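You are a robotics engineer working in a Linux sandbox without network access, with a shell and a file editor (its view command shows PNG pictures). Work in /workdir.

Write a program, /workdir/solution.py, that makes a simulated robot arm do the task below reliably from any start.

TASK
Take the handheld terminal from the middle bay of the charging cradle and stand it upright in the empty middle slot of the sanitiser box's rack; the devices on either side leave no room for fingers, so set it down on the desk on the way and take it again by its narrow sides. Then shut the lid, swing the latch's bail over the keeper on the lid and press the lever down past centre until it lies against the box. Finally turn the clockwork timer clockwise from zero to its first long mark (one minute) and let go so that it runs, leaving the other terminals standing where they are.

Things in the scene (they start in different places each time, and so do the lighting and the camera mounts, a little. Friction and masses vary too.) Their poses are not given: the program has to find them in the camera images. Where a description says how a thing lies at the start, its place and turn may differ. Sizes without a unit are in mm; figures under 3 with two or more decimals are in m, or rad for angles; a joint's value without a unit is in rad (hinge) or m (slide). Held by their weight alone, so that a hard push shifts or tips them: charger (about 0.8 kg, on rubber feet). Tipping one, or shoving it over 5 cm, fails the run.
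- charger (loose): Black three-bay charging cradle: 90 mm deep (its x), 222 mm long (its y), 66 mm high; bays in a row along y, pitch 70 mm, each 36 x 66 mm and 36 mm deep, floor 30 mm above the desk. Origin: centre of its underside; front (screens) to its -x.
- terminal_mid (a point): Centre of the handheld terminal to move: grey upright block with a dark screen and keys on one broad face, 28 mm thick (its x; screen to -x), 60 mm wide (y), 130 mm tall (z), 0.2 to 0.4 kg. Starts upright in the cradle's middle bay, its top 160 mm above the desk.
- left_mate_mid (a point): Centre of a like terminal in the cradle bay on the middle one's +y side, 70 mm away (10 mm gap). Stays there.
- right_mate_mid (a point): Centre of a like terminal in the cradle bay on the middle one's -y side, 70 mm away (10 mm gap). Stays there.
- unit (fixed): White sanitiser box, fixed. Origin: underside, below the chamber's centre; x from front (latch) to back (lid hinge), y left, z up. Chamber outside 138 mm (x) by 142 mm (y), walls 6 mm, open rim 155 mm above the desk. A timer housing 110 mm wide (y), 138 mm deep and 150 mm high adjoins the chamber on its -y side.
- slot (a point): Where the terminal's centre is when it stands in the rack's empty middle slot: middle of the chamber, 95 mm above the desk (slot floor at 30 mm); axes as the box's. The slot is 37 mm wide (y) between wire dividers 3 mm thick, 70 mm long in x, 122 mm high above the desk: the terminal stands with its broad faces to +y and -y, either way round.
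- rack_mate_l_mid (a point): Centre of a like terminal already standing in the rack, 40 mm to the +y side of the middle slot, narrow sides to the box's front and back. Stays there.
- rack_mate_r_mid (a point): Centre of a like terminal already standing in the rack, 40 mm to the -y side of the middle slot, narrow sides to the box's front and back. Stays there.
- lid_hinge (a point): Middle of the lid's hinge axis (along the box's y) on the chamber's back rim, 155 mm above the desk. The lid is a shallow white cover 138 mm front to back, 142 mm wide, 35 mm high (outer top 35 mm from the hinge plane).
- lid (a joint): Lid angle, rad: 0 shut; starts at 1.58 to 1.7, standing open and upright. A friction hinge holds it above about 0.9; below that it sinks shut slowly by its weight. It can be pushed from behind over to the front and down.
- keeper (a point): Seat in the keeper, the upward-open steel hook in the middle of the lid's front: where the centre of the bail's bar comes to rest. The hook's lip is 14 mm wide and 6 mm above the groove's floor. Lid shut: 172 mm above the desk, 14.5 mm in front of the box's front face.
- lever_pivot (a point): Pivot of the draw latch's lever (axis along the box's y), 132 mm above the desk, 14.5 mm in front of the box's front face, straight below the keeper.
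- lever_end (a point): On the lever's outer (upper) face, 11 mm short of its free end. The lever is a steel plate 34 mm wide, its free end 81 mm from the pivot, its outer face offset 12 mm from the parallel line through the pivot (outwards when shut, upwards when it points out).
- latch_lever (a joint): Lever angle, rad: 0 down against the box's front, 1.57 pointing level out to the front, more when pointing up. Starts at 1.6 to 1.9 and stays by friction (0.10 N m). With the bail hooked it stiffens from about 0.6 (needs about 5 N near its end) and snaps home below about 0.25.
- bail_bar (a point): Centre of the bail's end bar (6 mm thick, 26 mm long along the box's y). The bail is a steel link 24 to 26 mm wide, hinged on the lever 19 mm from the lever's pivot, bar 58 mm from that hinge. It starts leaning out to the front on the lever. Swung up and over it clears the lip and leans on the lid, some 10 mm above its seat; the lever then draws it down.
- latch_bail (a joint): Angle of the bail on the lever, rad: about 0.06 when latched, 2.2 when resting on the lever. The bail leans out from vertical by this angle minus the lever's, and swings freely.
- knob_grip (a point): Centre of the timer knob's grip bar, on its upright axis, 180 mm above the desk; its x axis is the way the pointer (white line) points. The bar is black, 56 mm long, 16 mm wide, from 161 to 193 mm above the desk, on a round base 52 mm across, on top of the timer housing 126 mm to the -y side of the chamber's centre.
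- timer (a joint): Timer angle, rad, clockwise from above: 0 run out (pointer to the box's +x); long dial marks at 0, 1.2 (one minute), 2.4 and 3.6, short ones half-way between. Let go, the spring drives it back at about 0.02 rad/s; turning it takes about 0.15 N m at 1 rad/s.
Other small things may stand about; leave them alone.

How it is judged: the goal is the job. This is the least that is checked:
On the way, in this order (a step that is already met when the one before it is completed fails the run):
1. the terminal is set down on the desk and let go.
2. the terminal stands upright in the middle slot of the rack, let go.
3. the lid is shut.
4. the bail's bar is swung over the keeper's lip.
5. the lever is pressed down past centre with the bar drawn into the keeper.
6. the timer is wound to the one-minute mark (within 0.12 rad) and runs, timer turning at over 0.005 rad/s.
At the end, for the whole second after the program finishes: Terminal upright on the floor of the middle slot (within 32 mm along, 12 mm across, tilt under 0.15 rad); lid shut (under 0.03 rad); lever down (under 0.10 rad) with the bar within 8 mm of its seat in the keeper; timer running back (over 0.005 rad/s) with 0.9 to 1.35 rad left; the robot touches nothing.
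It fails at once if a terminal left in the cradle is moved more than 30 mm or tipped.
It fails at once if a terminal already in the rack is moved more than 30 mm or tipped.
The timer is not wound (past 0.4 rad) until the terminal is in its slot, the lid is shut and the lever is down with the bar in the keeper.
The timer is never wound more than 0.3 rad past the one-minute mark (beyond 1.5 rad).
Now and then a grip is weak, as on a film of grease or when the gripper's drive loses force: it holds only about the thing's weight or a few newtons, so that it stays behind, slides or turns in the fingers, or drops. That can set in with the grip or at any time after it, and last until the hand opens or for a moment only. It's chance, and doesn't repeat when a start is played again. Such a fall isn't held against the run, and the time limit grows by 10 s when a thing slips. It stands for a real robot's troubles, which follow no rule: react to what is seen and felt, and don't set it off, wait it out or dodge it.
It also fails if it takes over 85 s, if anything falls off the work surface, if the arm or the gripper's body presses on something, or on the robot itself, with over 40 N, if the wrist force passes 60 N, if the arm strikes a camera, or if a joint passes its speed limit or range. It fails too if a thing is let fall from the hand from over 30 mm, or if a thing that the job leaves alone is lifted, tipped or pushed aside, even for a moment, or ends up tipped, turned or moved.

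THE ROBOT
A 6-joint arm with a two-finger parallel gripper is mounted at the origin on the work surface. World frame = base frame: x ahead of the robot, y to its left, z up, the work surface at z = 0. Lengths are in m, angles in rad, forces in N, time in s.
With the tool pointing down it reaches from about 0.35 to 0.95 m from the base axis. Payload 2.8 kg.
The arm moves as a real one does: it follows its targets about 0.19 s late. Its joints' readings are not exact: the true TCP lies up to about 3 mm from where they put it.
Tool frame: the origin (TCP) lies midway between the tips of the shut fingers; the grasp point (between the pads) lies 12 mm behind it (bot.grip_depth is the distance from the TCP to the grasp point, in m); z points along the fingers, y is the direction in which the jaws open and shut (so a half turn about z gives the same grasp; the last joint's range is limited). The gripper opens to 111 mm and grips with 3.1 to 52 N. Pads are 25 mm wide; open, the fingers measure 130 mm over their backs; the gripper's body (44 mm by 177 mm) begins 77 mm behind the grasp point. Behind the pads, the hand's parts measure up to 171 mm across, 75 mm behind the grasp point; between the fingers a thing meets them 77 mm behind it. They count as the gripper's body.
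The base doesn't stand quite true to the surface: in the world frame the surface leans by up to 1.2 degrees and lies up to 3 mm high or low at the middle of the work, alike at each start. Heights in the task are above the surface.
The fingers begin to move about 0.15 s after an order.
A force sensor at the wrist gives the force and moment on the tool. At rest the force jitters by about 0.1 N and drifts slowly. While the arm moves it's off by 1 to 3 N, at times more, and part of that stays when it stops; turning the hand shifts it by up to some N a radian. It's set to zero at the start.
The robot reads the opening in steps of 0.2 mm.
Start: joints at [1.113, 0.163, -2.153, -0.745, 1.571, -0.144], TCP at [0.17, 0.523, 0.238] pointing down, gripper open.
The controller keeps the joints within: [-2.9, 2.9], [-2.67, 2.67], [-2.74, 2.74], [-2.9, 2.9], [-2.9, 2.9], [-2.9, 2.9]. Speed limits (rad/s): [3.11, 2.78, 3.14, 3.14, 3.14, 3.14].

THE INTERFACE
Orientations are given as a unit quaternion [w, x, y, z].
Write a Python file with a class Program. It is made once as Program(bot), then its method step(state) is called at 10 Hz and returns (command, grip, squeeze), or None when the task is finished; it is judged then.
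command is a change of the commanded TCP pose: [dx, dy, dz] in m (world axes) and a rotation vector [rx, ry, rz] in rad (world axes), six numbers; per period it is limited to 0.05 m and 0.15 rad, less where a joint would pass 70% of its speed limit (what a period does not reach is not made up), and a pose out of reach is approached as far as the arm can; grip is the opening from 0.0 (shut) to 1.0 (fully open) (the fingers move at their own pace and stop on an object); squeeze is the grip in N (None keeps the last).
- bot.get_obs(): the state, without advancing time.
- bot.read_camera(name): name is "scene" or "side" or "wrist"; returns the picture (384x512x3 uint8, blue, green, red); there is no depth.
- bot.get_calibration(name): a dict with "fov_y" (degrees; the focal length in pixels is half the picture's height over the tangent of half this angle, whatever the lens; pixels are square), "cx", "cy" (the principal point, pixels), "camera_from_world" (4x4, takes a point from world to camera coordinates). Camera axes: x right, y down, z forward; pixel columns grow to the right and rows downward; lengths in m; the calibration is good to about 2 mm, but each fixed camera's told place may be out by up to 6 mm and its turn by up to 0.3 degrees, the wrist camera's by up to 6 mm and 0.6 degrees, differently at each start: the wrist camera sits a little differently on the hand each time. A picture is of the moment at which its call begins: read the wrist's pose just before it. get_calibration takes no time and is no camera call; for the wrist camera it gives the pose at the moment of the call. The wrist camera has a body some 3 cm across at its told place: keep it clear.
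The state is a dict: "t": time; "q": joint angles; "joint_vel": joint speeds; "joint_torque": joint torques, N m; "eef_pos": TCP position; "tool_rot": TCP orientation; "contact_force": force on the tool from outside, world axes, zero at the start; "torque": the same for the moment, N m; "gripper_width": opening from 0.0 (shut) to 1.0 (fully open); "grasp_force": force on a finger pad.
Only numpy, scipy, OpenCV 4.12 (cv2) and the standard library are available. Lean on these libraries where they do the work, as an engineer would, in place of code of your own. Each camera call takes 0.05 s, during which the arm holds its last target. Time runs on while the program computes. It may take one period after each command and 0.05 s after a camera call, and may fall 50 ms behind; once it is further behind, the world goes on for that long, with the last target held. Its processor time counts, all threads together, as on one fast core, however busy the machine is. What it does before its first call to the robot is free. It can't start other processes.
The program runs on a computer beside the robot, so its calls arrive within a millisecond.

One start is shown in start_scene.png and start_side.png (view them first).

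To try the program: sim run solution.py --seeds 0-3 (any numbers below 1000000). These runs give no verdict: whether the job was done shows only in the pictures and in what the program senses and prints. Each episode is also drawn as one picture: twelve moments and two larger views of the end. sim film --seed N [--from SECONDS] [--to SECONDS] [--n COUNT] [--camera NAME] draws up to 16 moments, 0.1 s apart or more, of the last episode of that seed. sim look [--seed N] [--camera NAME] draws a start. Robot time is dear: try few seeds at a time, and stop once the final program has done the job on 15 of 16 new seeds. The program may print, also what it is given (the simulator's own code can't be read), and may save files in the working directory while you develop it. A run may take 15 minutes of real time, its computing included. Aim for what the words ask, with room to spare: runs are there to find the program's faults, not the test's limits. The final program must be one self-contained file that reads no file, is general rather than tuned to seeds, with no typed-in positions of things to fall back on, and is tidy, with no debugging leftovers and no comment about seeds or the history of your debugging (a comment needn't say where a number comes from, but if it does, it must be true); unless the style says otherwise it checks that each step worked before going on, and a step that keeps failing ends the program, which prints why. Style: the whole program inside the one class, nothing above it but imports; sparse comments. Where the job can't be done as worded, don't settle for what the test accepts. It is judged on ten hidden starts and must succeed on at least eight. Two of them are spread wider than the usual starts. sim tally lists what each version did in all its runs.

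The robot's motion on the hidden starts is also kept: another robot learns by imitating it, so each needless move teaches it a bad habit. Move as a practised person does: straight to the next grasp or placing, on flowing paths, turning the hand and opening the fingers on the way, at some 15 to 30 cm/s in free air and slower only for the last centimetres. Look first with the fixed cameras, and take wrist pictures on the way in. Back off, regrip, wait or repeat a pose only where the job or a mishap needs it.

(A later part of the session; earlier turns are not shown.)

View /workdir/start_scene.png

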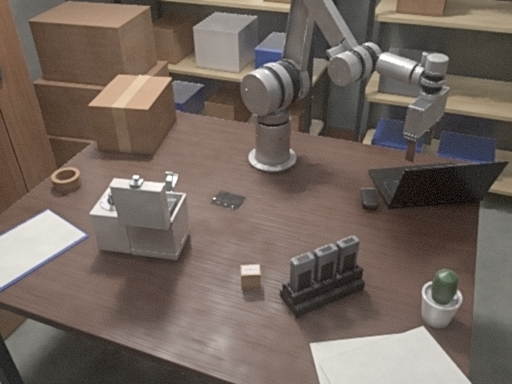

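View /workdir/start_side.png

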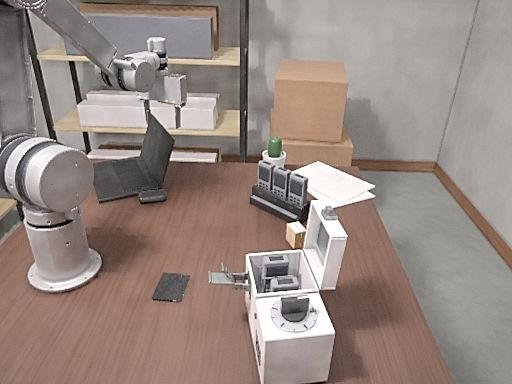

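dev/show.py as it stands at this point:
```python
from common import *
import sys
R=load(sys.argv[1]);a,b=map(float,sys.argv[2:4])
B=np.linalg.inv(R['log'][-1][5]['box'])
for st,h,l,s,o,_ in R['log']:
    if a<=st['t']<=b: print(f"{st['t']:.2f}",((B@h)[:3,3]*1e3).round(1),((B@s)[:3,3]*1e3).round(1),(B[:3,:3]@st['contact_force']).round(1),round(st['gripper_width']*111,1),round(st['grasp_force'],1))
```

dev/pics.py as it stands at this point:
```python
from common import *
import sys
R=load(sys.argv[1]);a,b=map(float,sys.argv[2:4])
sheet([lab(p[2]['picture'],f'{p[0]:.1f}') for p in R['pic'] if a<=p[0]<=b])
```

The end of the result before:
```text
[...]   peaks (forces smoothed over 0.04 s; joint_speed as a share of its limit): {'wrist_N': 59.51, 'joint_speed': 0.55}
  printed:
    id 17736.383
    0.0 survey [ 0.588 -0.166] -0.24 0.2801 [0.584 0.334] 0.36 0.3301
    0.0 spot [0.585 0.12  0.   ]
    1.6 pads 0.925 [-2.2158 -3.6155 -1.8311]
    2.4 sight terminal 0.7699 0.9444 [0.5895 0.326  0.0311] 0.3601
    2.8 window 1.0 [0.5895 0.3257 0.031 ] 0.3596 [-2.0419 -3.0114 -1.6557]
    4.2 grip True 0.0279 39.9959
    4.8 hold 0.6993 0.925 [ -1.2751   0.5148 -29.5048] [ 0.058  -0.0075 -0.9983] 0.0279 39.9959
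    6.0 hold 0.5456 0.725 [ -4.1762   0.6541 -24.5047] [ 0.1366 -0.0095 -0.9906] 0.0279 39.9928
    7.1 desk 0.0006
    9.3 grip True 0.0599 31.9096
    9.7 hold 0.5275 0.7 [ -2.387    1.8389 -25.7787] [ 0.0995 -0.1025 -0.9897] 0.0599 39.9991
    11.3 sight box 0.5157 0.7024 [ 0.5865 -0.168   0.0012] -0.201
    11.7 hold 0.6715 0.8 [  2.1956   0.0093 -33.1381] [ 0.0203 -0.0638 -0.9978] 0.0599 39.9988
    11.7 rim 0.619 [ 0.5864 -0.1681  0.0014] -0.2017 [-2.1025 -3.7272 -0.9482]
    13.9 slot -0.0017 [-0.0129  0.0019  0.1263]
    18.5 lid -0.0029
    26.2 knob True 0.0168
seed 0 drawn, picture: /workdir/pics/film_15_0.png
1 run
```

```bash
cd /workdir/dev; python3 show.py 17736 4 30; python3 pics.py 17736 1 31
```

View /workdir/t.png

```text
4.08 [-95.9 484.1 128.5] [-95.7 484.5 127.7] [-0.7 -0.1 -0. ] 28.3 0.0
4.18 [-95.9 484.1 128.6] [-95.8 484.5 131.6] [-0.5  0.  -0.2] 27.9 40.0
4.28 [-95.9 484.1 128.6] [-95.9 484.5 139.4] [-0.4  0.1 -0.2] 27.9 40.0
4.38 [-95.9 484.2 128.5] [-95.9 484.5 151.1] [-0.3 -0.   0. ] 27.9 40.0
4.48 [-97.5 483.1 128.7] [-95.9 484.5 162.7] [-0.4  0.6 -3.7] 27.9 40.0
4.58 [-98.3 482.5 136.2] [-95.9 484.5 174.4] [ 0.2 -0.3 -4. ] 27.9 40.0
4.68 [-96.6 483.5 151.2] [-95.9 484.5 186.1] [-0.5 -2.4 -2. ] 27.9 40.0
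4.78 [-95.3 484.2 166.2] [-99.8 482.1 193.8] [-0.7 -0.9 -3. ] 27.9 40.0
4.93 [-94.9 484.4 183.1] [-107.6  477.2  197.7] [ 0.5  1.4 -1.9] 27.9 40.0
5.03 [-96.3 483.3 189.8] [-119.2  469.9  197.7] [-0.1 -0.4 -4.1] 27.9 40.0
5.13 [-98.8 481.5 197.3] [-130.9  462.6  197.7] [-0.6 -0.1 -3.3] 27.9 40.0
5.23 [-109.5  474.4  197.9] [-135.1  450.5  195.2] [ 0.7 -1.1 -2.9] 27.9 40.0
5.33 [-121.2  466.5  197.6] [-132.1  433.6  190.1] [-0.3 -0.2 -3.5] 27.9 40.0
5.43 [-130.4  459.6  197.7] [-121.6  411.9  182.5] [-1.2  0.5 -2.7] 27.9 40.0
5.53 [-133.4  447.8  195.3] [-111.2  390.3  174.8] [-0.9  0.5 -1.3] 27.9 40.0
5.63 [-128.7  430.4  190.1] [-100.8  368.6  167.2] [-3.   1.  -3.2] 27.9 40.0
5.73 [-119.5  410.2  185.7] [-90.4 346.9 159.6] [ 1.5 -0.5 -0.3] 27.9 40.0
5.83 [-108.8  389.1  180.5] [-79.9 325.3 151.9] [ 1.1 -1.3 -2.9] 27.9 40.0
5.93 [-98.3 367.4 172.9] [-69.5 303.6 144.3] [ 2.1  1.4 -0.5] 27.9 40.0
6.03 [-87.9 345.8 164.8] [-62.6 289.2 136.9] [ 0.4  0.2 -2.1] 27.9 40.0
6.18 [-74.  316.5 153.8] [-59.1 282.  129.7] [-0.5 -0.9 -1.3] 27.9 40.0
6.28 [-67.2 303.  148.4] [-59.1 282.  122.7] [-1.8 -1.  -2.1] 27.9 40.0
6.38 [-62.  292.5 142.1] [-59.1 282.  115.7] [ 0.3 -1.1 -2.6] 27.9 40.0
6.48 [-59.2 287.  134.7] [-59.1 282.  108.7] [-0.7 -1.  -2.4] 27.9 40.0
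6.58 [-58.8 284.8 125.5] [-59.1 282.  103.1] [-0.6 -1.  -2.9] 27.9 40.0
6.68 [-59.2 283.7 116.1] [-59.1 282.   98.9] [ 1.6  0.1 -2.2] 27.9 40.0
6.78 [-59.4 283.1 108.4] [-59.1 282.   96.2] [-0.4 -0.5 -3.2] 27.9 40.0
6.88 [-59.4 282.8 102.9] [-59.1 282.   93.4] [ 0.5  0.3 -1.9] 27.9 40.0
6.98 [-59.2 282.6  99.1] [-59.1 282.   91.6] [ 0.   0.1 -2.4] 27.9 40.0
7.08 [-58.3 282.9  97.3] [-59.1 282.   97.3] [-5.1 -1.  18.3] 27.9 40.1
7.18 [-56.8 283.3  97.2] [-59.1 282.   97.3] [-7.6 -1.9 29.9] 27.9 40.1
7.28 [-57.1 283.2  96.9] [-59.1 282.   97.3] [0.8 0.6 1.4] 30.5 0.0
7.38 [-58.  282.9  96. ] [-59.1 282.   97.3] [0.4 0.1 0.5] 41.1 0.0
7.48 [-59.2 282.6  94.9] [-59.1 281.8  97.2] [ 0.4  0.3 -0.4] 53.3 0.0
7.58 [-59.3 282.6  95.7] [-59.  281.6  97.2] [ 0.8  0.3 -0.5] 65.7 0.0
7.68 [-59.  282.7  97. ] [-59.  281.4  97.2] [-0.8 -0.1  0.1] 77.8 0.0
7.78 [-58.8 282.7  97.6] [-59.1 281.2  97.1] [ 0.4  1.  -0.5] 84.0 0.0
7.88 [-58.7 282.4  97.6] [-59.2 281.   97.1] [0.1 0.8 1. ] 84.9 0.0
7.98 [-58.5 281.9  97.6] [-59.4 281.   97. ] [-1.1 -0.8 -0.1] 84.9 0.0
8.08 [-58.4 281.8  97.6] [-59.6 281.1  97. ] [0.2 0.8 0.3] 84.9 0.0
8.18 [-58.5 281.8  97.5] [-59.8 281.1  96.9] [-0.2  0.7  0.2] 84.9 0.0
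8.28 [-59.2 281.6  97.1] [-59.7 281.3  96.9] [ 1.   0.1 -0.7] 84.9 0.0
8.38 [-59.5 281.5  96.9] [-59.6 281.4  96.8] [-0.3 -0.9  0.9] 84.9 0.0
8.48 [-59.5 281.5  96.9] [-59.5 281.6  96.8] [ 0.  -0.8  0.9] 84.9 0.0
8.58 [-59.5 281.4  96.9] [-59.4 281.7  96.7] [ 0.5 -0.2 -1.2] 84.9 0.0
8.68 [-59.5 281.4  96.8] [-59.2 281.9  96.7] [ 0.7 -1.2 -1. ] 84.9 0.0
8.78 [-59.5 281.4  96.8] [-59.1 282.   96.7] [ 2.3  0.1 -0.2] 84.9 0.0
8.88 [-59.5 281.5  96.9] [-59.  282.2  96.7] [ 0.1 -0.5 -0.7] 84.9 0.0
8.98 [-59.5 281.5  96.9] [-58.9 282.3  96.7] [ 0.1 -1.2  0.7] 84.9 0.0
9.08 [-59.5 281.4  96.9] [-58.7 282.5  96.7] [-0.4 -1.3  0.2] 82.2 0.0
9.18 [-59.5 281.5  96.9] [-58.6 282.6  96.7] [ 0.3 -0.7  0. ] 71.6 0.0
9.28 [-59.8 281.3  96.6] [-58.8 282.4 100.8] [-2.2 -2.9  5. ] 59.9 31.9
9.38 [-59.7 281.3  96.6] [-58.9 282.2 109.2] [0.3 0.2 5.7] 59.9 40.0
9.48 [-60.3 280.9  96.7] [-59.  282.1 121.7] [ 0.9 -0.4 -1. ] 59.9 40.0
9.58 [-61.8 280.3 100.1] [-59.  282.  134.2] [ 0.4 -0.6 -3.9] 59.9 40.0
9.68 [-60.4 280.6 110.9] [-58.6 279.8 150.8] [ 1.3 -0.9 -2.7] 59.9 40.0
9.83 [-58.2 281.1 130.8] [-57.6 275.4 171.7] [ 0.6 -0.1 -2. ] 59.9 40.0
9.93 [-59.1 280.9 141. ] [-56.2 268.8 196.7] [-0.7 -0.  -4.3] 59.9 40.0
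10.03 [-60.2 280.5 155.9] [-54.7 262.2 221.7] [ 0.2  2.6 -5.5] 59.9 40.0
10.13 [-59.3 277.1 177.2] [-53.3 255.7 246.7] [ 0.9  0.7 -6.1] 59.9 40.0
10.23 [-57.3 271.4 202.2] [-50.3 242.4 264.3] [-2.6  1.  -2.6] 59.9 40.0
10.33 [-55.4 264.8 227.7] [-45.9 222.5 274.5] [ 1.4 -0.7 -3.9] 59.9 40.0
10.43 [-53.  255.2 250.3] [-40.  195.9 277.4] [ 0.8  1.  -1.7] 59.9 40.0
10.53 [-49.5 240.  266.6] [-34.1 169.3 280.2] [ 1.3 -0.3 -0.7] 59.9 40.0
10.63 [-44.8 218.7 275.5] [-28.2 142.7 283.1] [ 2.7 -2.5 -2.1] 59.9 40.0
10.73 [-39.  193.9 280.1] [-22.3 116.1 285.9] [ 2.  -1.8 -2.1] 59.9 40.0
10.83 [-33.  167.8 283. ] [-16.4  89.4 288.8] [-0.3 -2.2 -3.9] 59.9 40.0
10.93 [-27.8 141.4 285. ] [-12.7  66.7 290.3] [ 1.2 -2.6 -3.8] 59.9 40.0
11.03 [-21.8 115.  288. ] [-11.1  47.8 290.4] [ 1.5 -2.5 -2. ] 59.9 40.0
11.13 [-16.8  90.1 291.2] [-11.7  32.9 289.1] [-0.4 -2.2 -2. ] 59.9 40.0
11.23 [-13.9  68.4 293.4] [-12.3  17.9 287.9] [-0.9  0.4 -2.1] 59.9 40.0
11.33 [-13.2  50.3 293.8] [-12.8   7.6 284.4] [-1.3 -1.6 -3.2] 59.9 40.0
11.48 [-13.3  27.8 292.5] [-13.2   1.9 278.7] [-0.6 -1.  -4.9] 59.9 40.0
11.58 [-11.6  16.9 290.9] [-13.5   1.  270.8] [-0.7 -0.7 -3.1] 59.9 40.0
11.68 [-10.2   8.1 287.3] [-14.6  -0.1 263.1] [ 0.6 -2.5 -0.7] 59.9 40.0
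11.83 [-12.5   2.6 275.2] [-14.9  -0.7 255.7] [-0.6 -1.7 -3.2] 59.9 40.0
11.93 [-13.3   1.4 269. ] [-15.   -0.9 248.6] [ 1.6 -1.4 -2.4] 59.9 40.0
12.03 [-14.    0.5 262.4] [-15.   -1.  241.5] [-0.1 -1.9 -3.4] 59.9 40.0
12.13 [-14.5  -0.  255. ] [-14.9  -0.9 234.4] [ 0.2 -1.  -3.3] 59.9 40.0
12.23 [-14.7  -0.3 247.5] [-14.6  -0.8 227.2] [-0.2 -0.6 -2.2] 59.9 40.0
12.33 [-14.7  -0.4 240.3] [-14.4  -0.7 220.1] [ 0.  -0.2 -1.9] 59.9 40.0
12.43 [-14.6  -0.5 233.1] [-14.2  -0.6 212. ] [-0.6 -0.5 -2.3] 59.9 40.0
12.58 [-14.6  -0.6 223. ] [-14.1  -0.4 203. ] [-0.1 -0.3 -3.1] 59.9 40.0
12.68 [-14.   -0.7 217.9] [-14.1  -0.2 193. ] [-0.3 -1.5 -2.6] 59.9 40.0
12.78 [-13.7  -0.8 210.7] [-14.1   0.  183. ] [-0.9 -0.7 -2.1] 59.9 40.0
12.88 [-13.8  -0.9 201.3] [-14.2   0.3 173. ] [-0.9 -0.7 -2.3] 59.9 40.0
12.98 [-14.   -0.8 190.9] [-14.2   0.6 163. ] [ 0.2 -1.7 -2.1] 59.9 40.0
13.08 [-14.2  -0.8 180.7] [-14.2   0.8 153. ] [ 1.3 -0.4 -2.2] 59.9 40.0
13.18 [-14.2  -0.9 170.8] [-14.1   1.1 143. ] [-0.2 -0.4 -2.2] 59.9 40.0
13.28 [-14.2  -1.  160.9] [-14.    1.4 135.4] [-0.3 -0.4 -3.5] 59.9 40.0
13.38 [-14.2  -0.9 150.9] [-14.    1.6 130.3] [ 0.3  0.4 -3.1] 59.9 40.0
13.48 [-14.5  -0.8 141.6] [-13.8   1.9 127.5] [-1.3  2.5 -2.3] 59.9 40.0
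13.58 [-14.5  -0.8 134.6] [-13.7   2.1 124.8] [ 0.   0.6 -2.7] 59.9 40.0
13.68 [-14.2   0.2 130.3] [-13.6   2.1 122.9] [ 0.4 -0.7 -2.9] 59.9 40.0
13.78 [-13.7   1.3 127.8] [-13.7   1.7 122. ] [ 0.  -0.9 -2.3] 59.9 40.0
13.88 [-12.9   1.9 126.3] [-13.8   1.  126.3] [-4.2 -1.3 14.4] 59.9 40.0
13.98 [-11.8   1.8 126.3] [-13.9   0.6 126.3] [-5.8 -0.5 21.3] 59.9 40.0
14.08 [-11.9   1.8 126.1] [-13.9   0.4 126.3] [ 0.7 -0.9  1.1] 62.6 0.4
14.18 [-12.2   1.9 125.9] [-14.    0.2 129. ] [ 1.  -0.7  1.7] 65.7 0.6
14.28 [-13.4   2.2 124.6] [-14.    0.1 134.2] [ 0.8 -0.9  0.9] 65.9 0.4
14.38 [-14.3   2.3 125.4] [-14.    0.1 142.2] [ 0.6 -1.5 -0.7] 66.1 0.2
14.48 [-15.    2.6 129.1] [-14.    0.  150.1] [ 0.2 -0.7 -0.4] 66.1 0.2
14.58 [-16.2   2.8 135. ] [-14.    0.  164.2] [ 0.9 -0.7 -1.6] 66.1 0.2
14.68 [-17.    3.  142.5] [-14.    0.  184.7] [-0.  -0.7 -0.8] 66.1 0.2
14.78 [-16.2   2.8 153.5] [-14.    0.  211.3] [ 0.5 -0.7  0.3] 66.1 0.2
14.88 [-16.2   2.9 168.4] [-11.2   0.  237.2] [-0.6 -2.6 -2.2] 66.1 0.0
15.03 [-14.8   2.7 200.4] [ -5.5   0.  262.3] [-0.4 -1.7  0.2] 66.1 0.0
15.13 [-13.7   2.6 219.7] [  3.    0.  286.5] [-3.  -0.6 -0.9] 63.2 0.0
15.23 [ -9.9   1.8 242.1] [ 11.5   0.  310.8] [ 0.3  0.3 -1.6] 52.6 0.0
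15.33 [ -3.4   0.1 267.1] [ 23.6   0.  327.2] [-1.8 -0.5 -2.4] 40.5 0.0
15.43 [  4.6  -2.  291.7] [ 39.2   0.  335.8] [ 0.7 -1.4 -0.3] 28.3 0.0
15.53 [ 14.5  -2.8 313.5] [ 58.3   0.  336.7] [-0.5 -1.9 -0.9] 15.9 0.0
15.63 [ 27.2  -2.8 332.9] [ 77.5   0.  337.5] [ 0.7 -1.5  1. ] 4.0 0.0
15.73 [ 43.2  -2.8 342.9] [ 96.7   0.  338.3] [2.1 0.2 1.6] 0.4 0.0
15.83 [ 60.8  -2.8 344.6] [115.8   0.  339.2] [1.4 0.5 0.1] 0.4 0.0
15.93 [ 79.4  -2.9 344.7] [129.9   0.  334.7] [ 0.5 -0.9 -1.3] 0.4 0.0
16.03 [ 98.3  -3.1 345.3] [139.   0. 325.] [ 1.8 -0.8  0.8] 0.4 0.0
16.13 [115.2  -3.2 343.5] [143.   0. 310.] [ 1.5 -0.5 -0.8] 0.4 0.0
16.23 [127.3  -3.1 336.7] [147.   0. 295.] [ 1.1 -1.2 -0.6] 0.4 0.0
16.33 [133.4  -2.8 323.8] [151.   0. 280.] [ 1.5 -0.4 -0.1] 0.4 0.0
16.43 [139.9  -3.  312. ] [148.7   0.  269.8] [-1.  -3.3  0.1] 0.4 0.0
16.53 [146.5  -3.5 301.4] [140.1   0.  264.4] [-0.2  0.6  1.6] 0.4 0.0
16.63 [148.1  -3.6 288.1] [125.    0.  265.7] [ 1.4  0.1 -0.5] 0.4 0.0
16.73 [143.8  -2.9 276.7] [109.4   0.  268.2] [0.9 1.2 1.1] 0.4 0.0
16.83 [133.5  -1.1 266.9] [ 93.4   0.  271. ] [ 1.2  0.3 -0.8] 0.4 0.0
16.93 [121.    1.  267.2] [ 77.1   0.  271.5] [ 6.  -4.8  0.4] 0.4 1.9
17.03 [106.3   2.5 271. ] [ 60.9   0.  269.7] [ 3.6 -3.7  1.2] 0.4 1.7
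17.13 [ 90.5   2.7 273.4] [ 45.1   0.  265.7] [ 3.4 -1.8  1.2] 0.4 1.4
17.23 [ 74.6   2.6 273.6] [ 30.    0.  259.6] [ 4.1 -2.9 -0.2] 0.4 1.3
17.33 [ 58.8   2.5 271.6] [ 15.9   0.  251.4] [ 2.9 -1.8  0.7] 0.4 1.3
17.43 [ 43.6   2.5 267.6] [  3.1   0.  241.3] [ 1.1 -1.8  1.6] 0.4 1.4
17.53 [ 28.9   2.5 261.3] [ -8.2   0.  229.5] [1.1 0.8 1.2] 0.4 1.3
17.63 [ 15.2   2.5 252.7] [-17.7   0.  216.2] [0.1 1.4 2.1] 0.4 1.1
17.73 [  2.9   2.4 242.1] [-24.9  -0.  204.6] [-1.3  0.1  2.3] 0.4 0.9
17.83 [ -8.    2.4 230.4] [-29.   -0.  196.4] [0.3 0.5 1.2] 0.4 0.5
17.93 [-16.5   2.3 221.4] [-30.5  -0.  192.2] [-0.   0.6  1.2] 0.4 0.1
18.03 [-22.6   2.2 212.3] [-30.5   0.  189.5] [-0.6 -0.5  0.2] 0.4 0.1
18.13 [-26.4   2.  204.1] [-30.5   0.  186.8] [-0.8 -0.6 -0.3] 0.4 0.0
18.23 [-28.5   1.3 197.1] [-30.5   0.  184.9] [-0.2 -1.8 -0.8] 0.4 0.0
18.33 [-29.6   0.7 191.6] [-30.5   0.  184. ] [ 0.8 -0.7  0.6] 0.4 0.0
18.43 [-30.1   0.4 188. ] [-30.5   0.  184. ] [-0.2 -0.4  0.3] 0.4 0.0
18.53 [-29.9   0.2 187.1] [-32.7   0.  191.3] [-41.8   7.9  48.3] 0.4 24.0
18.68 [-29.9   0.2 187.2] [-37.    0.  199.8] [-37.3   7.3  44.1] 0.4 22.1
18.78 [-30.    0.2 187.7] [-43.5   0.  212.4] [ 0.8 -0.1  0.7] 0.4 0.0
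18.88 [-33.6   0.1 190.4] [-56.6   0.  220.5] [ 1.1  0.5 -0.5] 0.4 0.0
18.98 [-39.2   0.2 199.9] [-76.2   0.  224.2] [ 1.  -0.7 -1.1] 0.4 0.0
19.08 [-47.3  -0.1 212.1] [-102.5    0.   223.5] [-0.  -0.7 -1.2] 0.4 0.0
19.18 [-61.9  -0.2 219.6] [-128.7    0.   222.7] [-0.4 -1.   1.6] 0.4 0.0
19.28 [-83.6  -0.1 221.7] [-147.3    0.   217.9] [-0.8 -0.6 -0.7] 0.4 0.0
19.43 [-118.     0.2  221.7] [-158.2    0.   209. ] [-0.6 -0.   0.1] 0.4 0.0
19.53 [-133.7    0.   220.5] [-161.5    0.   196. ] [-0.4 -1.   0.2] 0.4 0.0
19.63 [-147.6    0.2  214.9] [-164.8    0.   183. ] [-1.   0.7  0.3] 0.4 0.0
19.73 [-155.6   -0.   207.8] [-164.7    0.   174.3] [-0.7 -0.4  0.8] 0.4 0.0
19.88 [-162.4    0.1  191.8] [-161.4    0.   170. ] [-1.  -1.2 -1.3] 0.4 0.0
19.98 [-163.8    0.1  183.3] [-154.8    0.   170. ] [ 0.4 -1.  -0.1] 0.4 0.0
20.08 [-162.8   -0.3  176.8] [-148.2    0.   170. ] [ 0.3 -0.2 -1.1] 0.4 0.0
20.18 [-162.3   -0.3  170.6] [-141.6    0.   170. ] [-0.3 -0.4 -0.5] 0.4 0.0
20.28 [-157.    -1.5  168.8] [-134.7    0.   170.7] [ 0.2 -1.3  0.3] 0.4 0.0
20.43 [-145.1   -1.6  170.8] [-127.4    0.   172.2] [ 0.1 -0.1  0. ] 0.4 0.0
20.53 [-138.1   -1.1  172.5] [-119.8    0.   174.4] [ 0.3 -0.7  0.6] 0.4 0.0
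20.63 [-131.8   -0.4  173.2] [-112.2    0.   176.6] [ 0.4 -1.2 -0.7] 0.4 0.1
20.73 [-124.8   -0.   174.3] [-104.6    0.   178.8] [-0.8 -0.4 -1.2] 0.4 0.0
20.83 [-117.4    0.2  176.1] [-104.     0.   180.6] [-0.1 -0.6  0.5] 0.4 0.0
20.98 [-107.7    0.4  178.6] [-110.3    0.   182. ] [ 0.7 -1.2  0.1] 0.4 0.0
21.08 [-105.7    0.5  179.2] [-123.5    0.   183. ] [ 0.8 -0.7  0.2] 0.4 0.0
21.18 [-106.5    0.7  179.2] [-136.8    0.   184. ] [ 1.2 -0.6  0.1] 0.4 0.0
21.28 [-113.2    2.5  180.8] [-145.4   -0.   181. ] [0.8 1.5 0.2] 0.4 0.0
21.48 [-133.6    2.6  185.1] [-149.4    0.   173.9] [-0.  -0.5  0.2] 0.4 0.0
21.58 [-139.1    1.5  184.3] [-150.6    0.   163.1] [-0.3  0.1 -0.1] 0.4 0.0
21.68 [-144.4    0.7  181.2] [-152.9    0.   152.6] [0.1 0.6 0.1] 0.4 0.0
21.83 [-148.5    0.3  171.5] [-155.7    0.   142. ] [1.6 0.5 0.4] 0.4 0.0
21.93 [-150.2    0.3  163.4] [-156.5    0.   131.1] [ 0.7 -0.   2.2] 0.4 0.0
22.03 [-152.3    0.2  154.1] [-155.4    0.   120.1] [-1.6  0.1  2.2] 0.4 0.7
22.13 [-153.7    0.1  143.9] [-152.4    0.   109.3] [-0.6 -0.6  1.1] 0.4 0.5
22.23 [-153.4    0.   133.5] [-149.5    0.   101.9] [-1.4 -1.   2. ] 0.4 0.5
22.33 [-151.8   -0.   122.6] [-146.     0.    95.9] [-0.6  0.9  1.7] 0.4 0.8
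22.43 [-149.9    0.1  112.1] [-142.4    0.    91.3] [0.3 0.5 1.5] 0.4 0.6
22.53 [-147.4    0.2  103.8] [-136.9    0.    85.3] [ 0.3 -0.1  1.4] 0.4 0.5
22.63 [-144.1    0.2   98. ] [-130.7    0.    80.2] [-2.2 -1.2  0.8] 0.4 0.7
22.73 [-140.1    0.3   92.9] [-124.     0.    75.9] [-2.3 -0.5  1.7] 0.4 0.8
22.83 [-137.2    0.7   86.8] [-118.4    0.    73.1] [-0.2  0.5  2.1] 0.4 1.0
22.93 [-133.     0.7   80.4] [-114.2    0.    71.5] [-2.3  1.9  2.8] 0.4 1.0
23.03 [-127.3   -0.3   75.8] [-112.5    0.    71. ] [-2.4  1.4  0.7] 0.4 0.9
23.13 [-121.    -2.    73.3] [-111.6    0.    70.7] [-0.8  0.7 -0.1] 0.4 0.6
23.23 [-116.    -2.1   72.8] [-111.6    0.    70.7] [-1.1 -0.2 -0.3] 0.4 0.4
23.33 [-112.9   -1.4   73.1] [-114.2    0.    74. ] [-0.5 -0.5 -0.4] 0.4 0.4
23.48 [-111.4   -0.5   72.9] [-119.4    0.    80.5] [-0.4 -0.9  0. ] 0.4 0.4
23.58 [-111.4   -0.3   73. ] [-127.2    0.    90.2] [-0.1 -0.6 -0.4] 0.4 0.4
23.68 [-114.1    0.6   74.8] [-131.1   -2.7  104.4] [-1.6 -0.9 -0.3] 0.4 0.0
23.88 [-122.4    3.1   90.7] [-131.   -8.  123.] [ 0.7 -0.1  0.3] 0.4 0.0
23.98 [-127.2    3.    95. ] [-127.  -16.  146.] [ 0.7 -0.5 -0.3] 3.1 0.0
24.08 [-132.5    0.7  104.8] [-123.  -24.  169.] [-0.9  0.7 -1.7] 13.7 0.0
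24.18 [-131.8   -4.9  123.2] [-119.  -32.  192.] [-0.4  0.1 -0.4] 25.9 0.0
24.28 [-126.4  -12.8  147.6] [-109.9  -42.1  207.9] [1.7 0.7 0.9] 37.8 0.0
24.43 [-119.1  -23.8  182.7] [-95.8 -54.3 216.7] [-0.4 -1.3  1.8] 41.8 0.0
24.53 [-114.5  -30.6  197.1] [-76.7 -68.7 218.3] [-0.3 -1.6  1.2] 42.0 0.0
24.63 [-104.6  -40.2  208.9] [-57.5 -83.  220. ] [-0.1  0.6 -0.1] 42.0 0.0
24.73 [-89.2 -52.6 219.6] [-38.3 -97.3 221.7] [-1.7 -1.1  0.5] 42.0 0.0
24.83 [-71.6 -66.  224.1] [ -19.2 -111.7  223.3] [ 0.3  0.8 -1.1] 42.0 0.0
24.93 [-53.4 -79.8 224.9] [  -6.4 -121.2  220.3] [-0.3  0.7 -0.6] 42.0 0.0
25.08 [-28.4 -98.7 225.3] [  -0.  -126.   212.5] [ 0.9 -0.  -1.6] 42.0 0.0
25.18 [ -16.6 -107.7  224.8] [  -0.  -127.8  201.6] [ 0.3 -1.7 -0.1] 42.0 0.0
25.28 [  -7.4 -114.9  220.8] [   0.7 -129.9  192.2] [ 1.3 -1.2  1.6] 42.0 0.0
25.38 [  -4.1 -120.2  209.7] [   1.5 -129.8  184.5] [-0.9 -0.5 -0.4] 42.0 0.0
25.48 [  -1.7 -124.8  199.4] [   1.9 -129.7  176.7] [ 0.6 -0.  -0.3] 42.0 0.0
25.58 [   0.8 -127.7  191.5] [   1.7 -129.2  171.6] [ 1.8 -0.7 -1.2] 42.0 0.0
25.68 [   3.6 -129.5  185.7] [   0.6 -128.1  169. ] [-1.1 -0.6  0.1] 42.0 0.0
25.78 [   4.  -129.8  179.2] [  -0.6 -127.   169. ] [0.3 0.3 0. ] 42.0 0.0
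25.88 [   2.1 -129.1  173.2] [  -1.3 -126.   169. ] [ 0.4 -0.3 -0.1] 42.0 0.0
25.98 [   0.5 -128.4  170.8] [  -1.4 -125.3  169. ] [ 0.1 -0.2  0.5] 39.4 0.0
26.08 [  -0.6 -127.9  169.8] [  -1.2 -124.8  169. ] [ 0.2 -0.6  0.8] 28.7 0.0
26.18 [  -0.5 -124.8  169. ] [  -0.7 -125.3  169. ] [-17.1  34.6  30.1] 16.8 17.8
26.28 [  -0.4 -124.2  169. ] [  -0.4 -125.6  169. ] [-20.3  25.1  31.6] 15.9 25.0
26.38 [  -0.4 -124.2  169. ] [  -0.3 -125.7  169. ] [-20.2  24.   31.6] 15.9 25.0
26.48 [  -0.4 -124.2  169. ] [  -0.2 -125.8  169. ] [-20.4  26.9  32.8] 15.9 25.0
26.58 [  -0.3 -124.1  169. ] [  -0.1 -125.9  169. ] [-20.6  28.3  33.1] 15.9 25.0
26.68 [  -0.3 -124.   169. ] [  -0.1 -125.9  169. ] [-20.   31.8  32.3] 15.9 25.0
26.78 [  -0.3 -124.   169. ] [  -0. -126.  169.] [-16.8  31.7  29.3] 15.9 25.0
26.88 [  -0.3 -123.8  169. ] [  -0. -126.  169.] [-16.2  29.   27.9] 15.9 25.0
26.98 [  -0.2 -123.7  169. ] [  -0. -126.  169.] [-13.6  27.3  26.7] 15.9 25.0
27.08 [  -0.1 -123.6  169.1] [  -0. -126.  169.] [-7.8 27.9 24.9] 15.9 25.0
27.18 [  -0.1 -123.5  169. ] [  -0. -126.  169.] [-6.5 26.9 23.8] 15.9 25.0
27.28 [  -0.  -123.5  169.1] [  -0. -126.  169.] [-1.8 27.  19.8] 15.9 25.0
27.38 [  -0.1 -123.5  169. ] [  -0. -126.  169.] [-0.4 26.4 18.6] 15.9 25.0
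27.53 [   0.  -123.4  169.1] [  -0. -126.  169.] [ 1.4 26.4 18.8] 15.9 25.0
27.63 [  -0.6 -124.6  168.9] [  -0. -126.  169.] [3.1 6.6 1.5] 18.6 2.9
27.73 [  -1.6 -126.8  168.8] [  -0.  -126.   173.7] [ 0.1 -0.7 -0.2] 29.2 0.0
27.83 [  -1.6 -126.8  168.8] [  -0.  -126.   183.2] [-0.3 -0.7 -0.2] 39.6 0.0
27.93 [  -2.2 -126.6  168.3] [  -0.  -126.   197.4] [-0.4 -1.8 -0.6] 41.8 0.0
28.03 [  -2.7 -126.3  171.6] [  -0.  -126.   211.6] [ 0.6 -0.3 -0.2] 42.0 0.0
28.13 [  -1.6 -126.6  184.1] [  -0.  -126.   225.8] [ 0.4  0.4 -0.6] 42.0 0.0
28.23 [  -0.6 -126.9  199.7] [  -0.  -126.   235.3] [-1.  -0.6 -0.8] 42.0 0.0
28.38 [   0.1 -127.   220.1] [  -0. -126.  240.] [ 0.8 -0.6  0.7] 42.0 0.0
28.48 [  -0.2 -126.9  228.5] [  -0. -126.  240.] [-0.7 -1.4 -0.5] 42.0 0.0
28.58 [  -0.2 -126.8  235.2] [  -0. -126.  240.] [ 0.9 -0.9 -0.8] 42.0 0.0
28.68 [  -0.1 -126.8  239. ] [  -0. -126.  240.] [ 0.4 -0.5  0.3] 42.0 0.0
```

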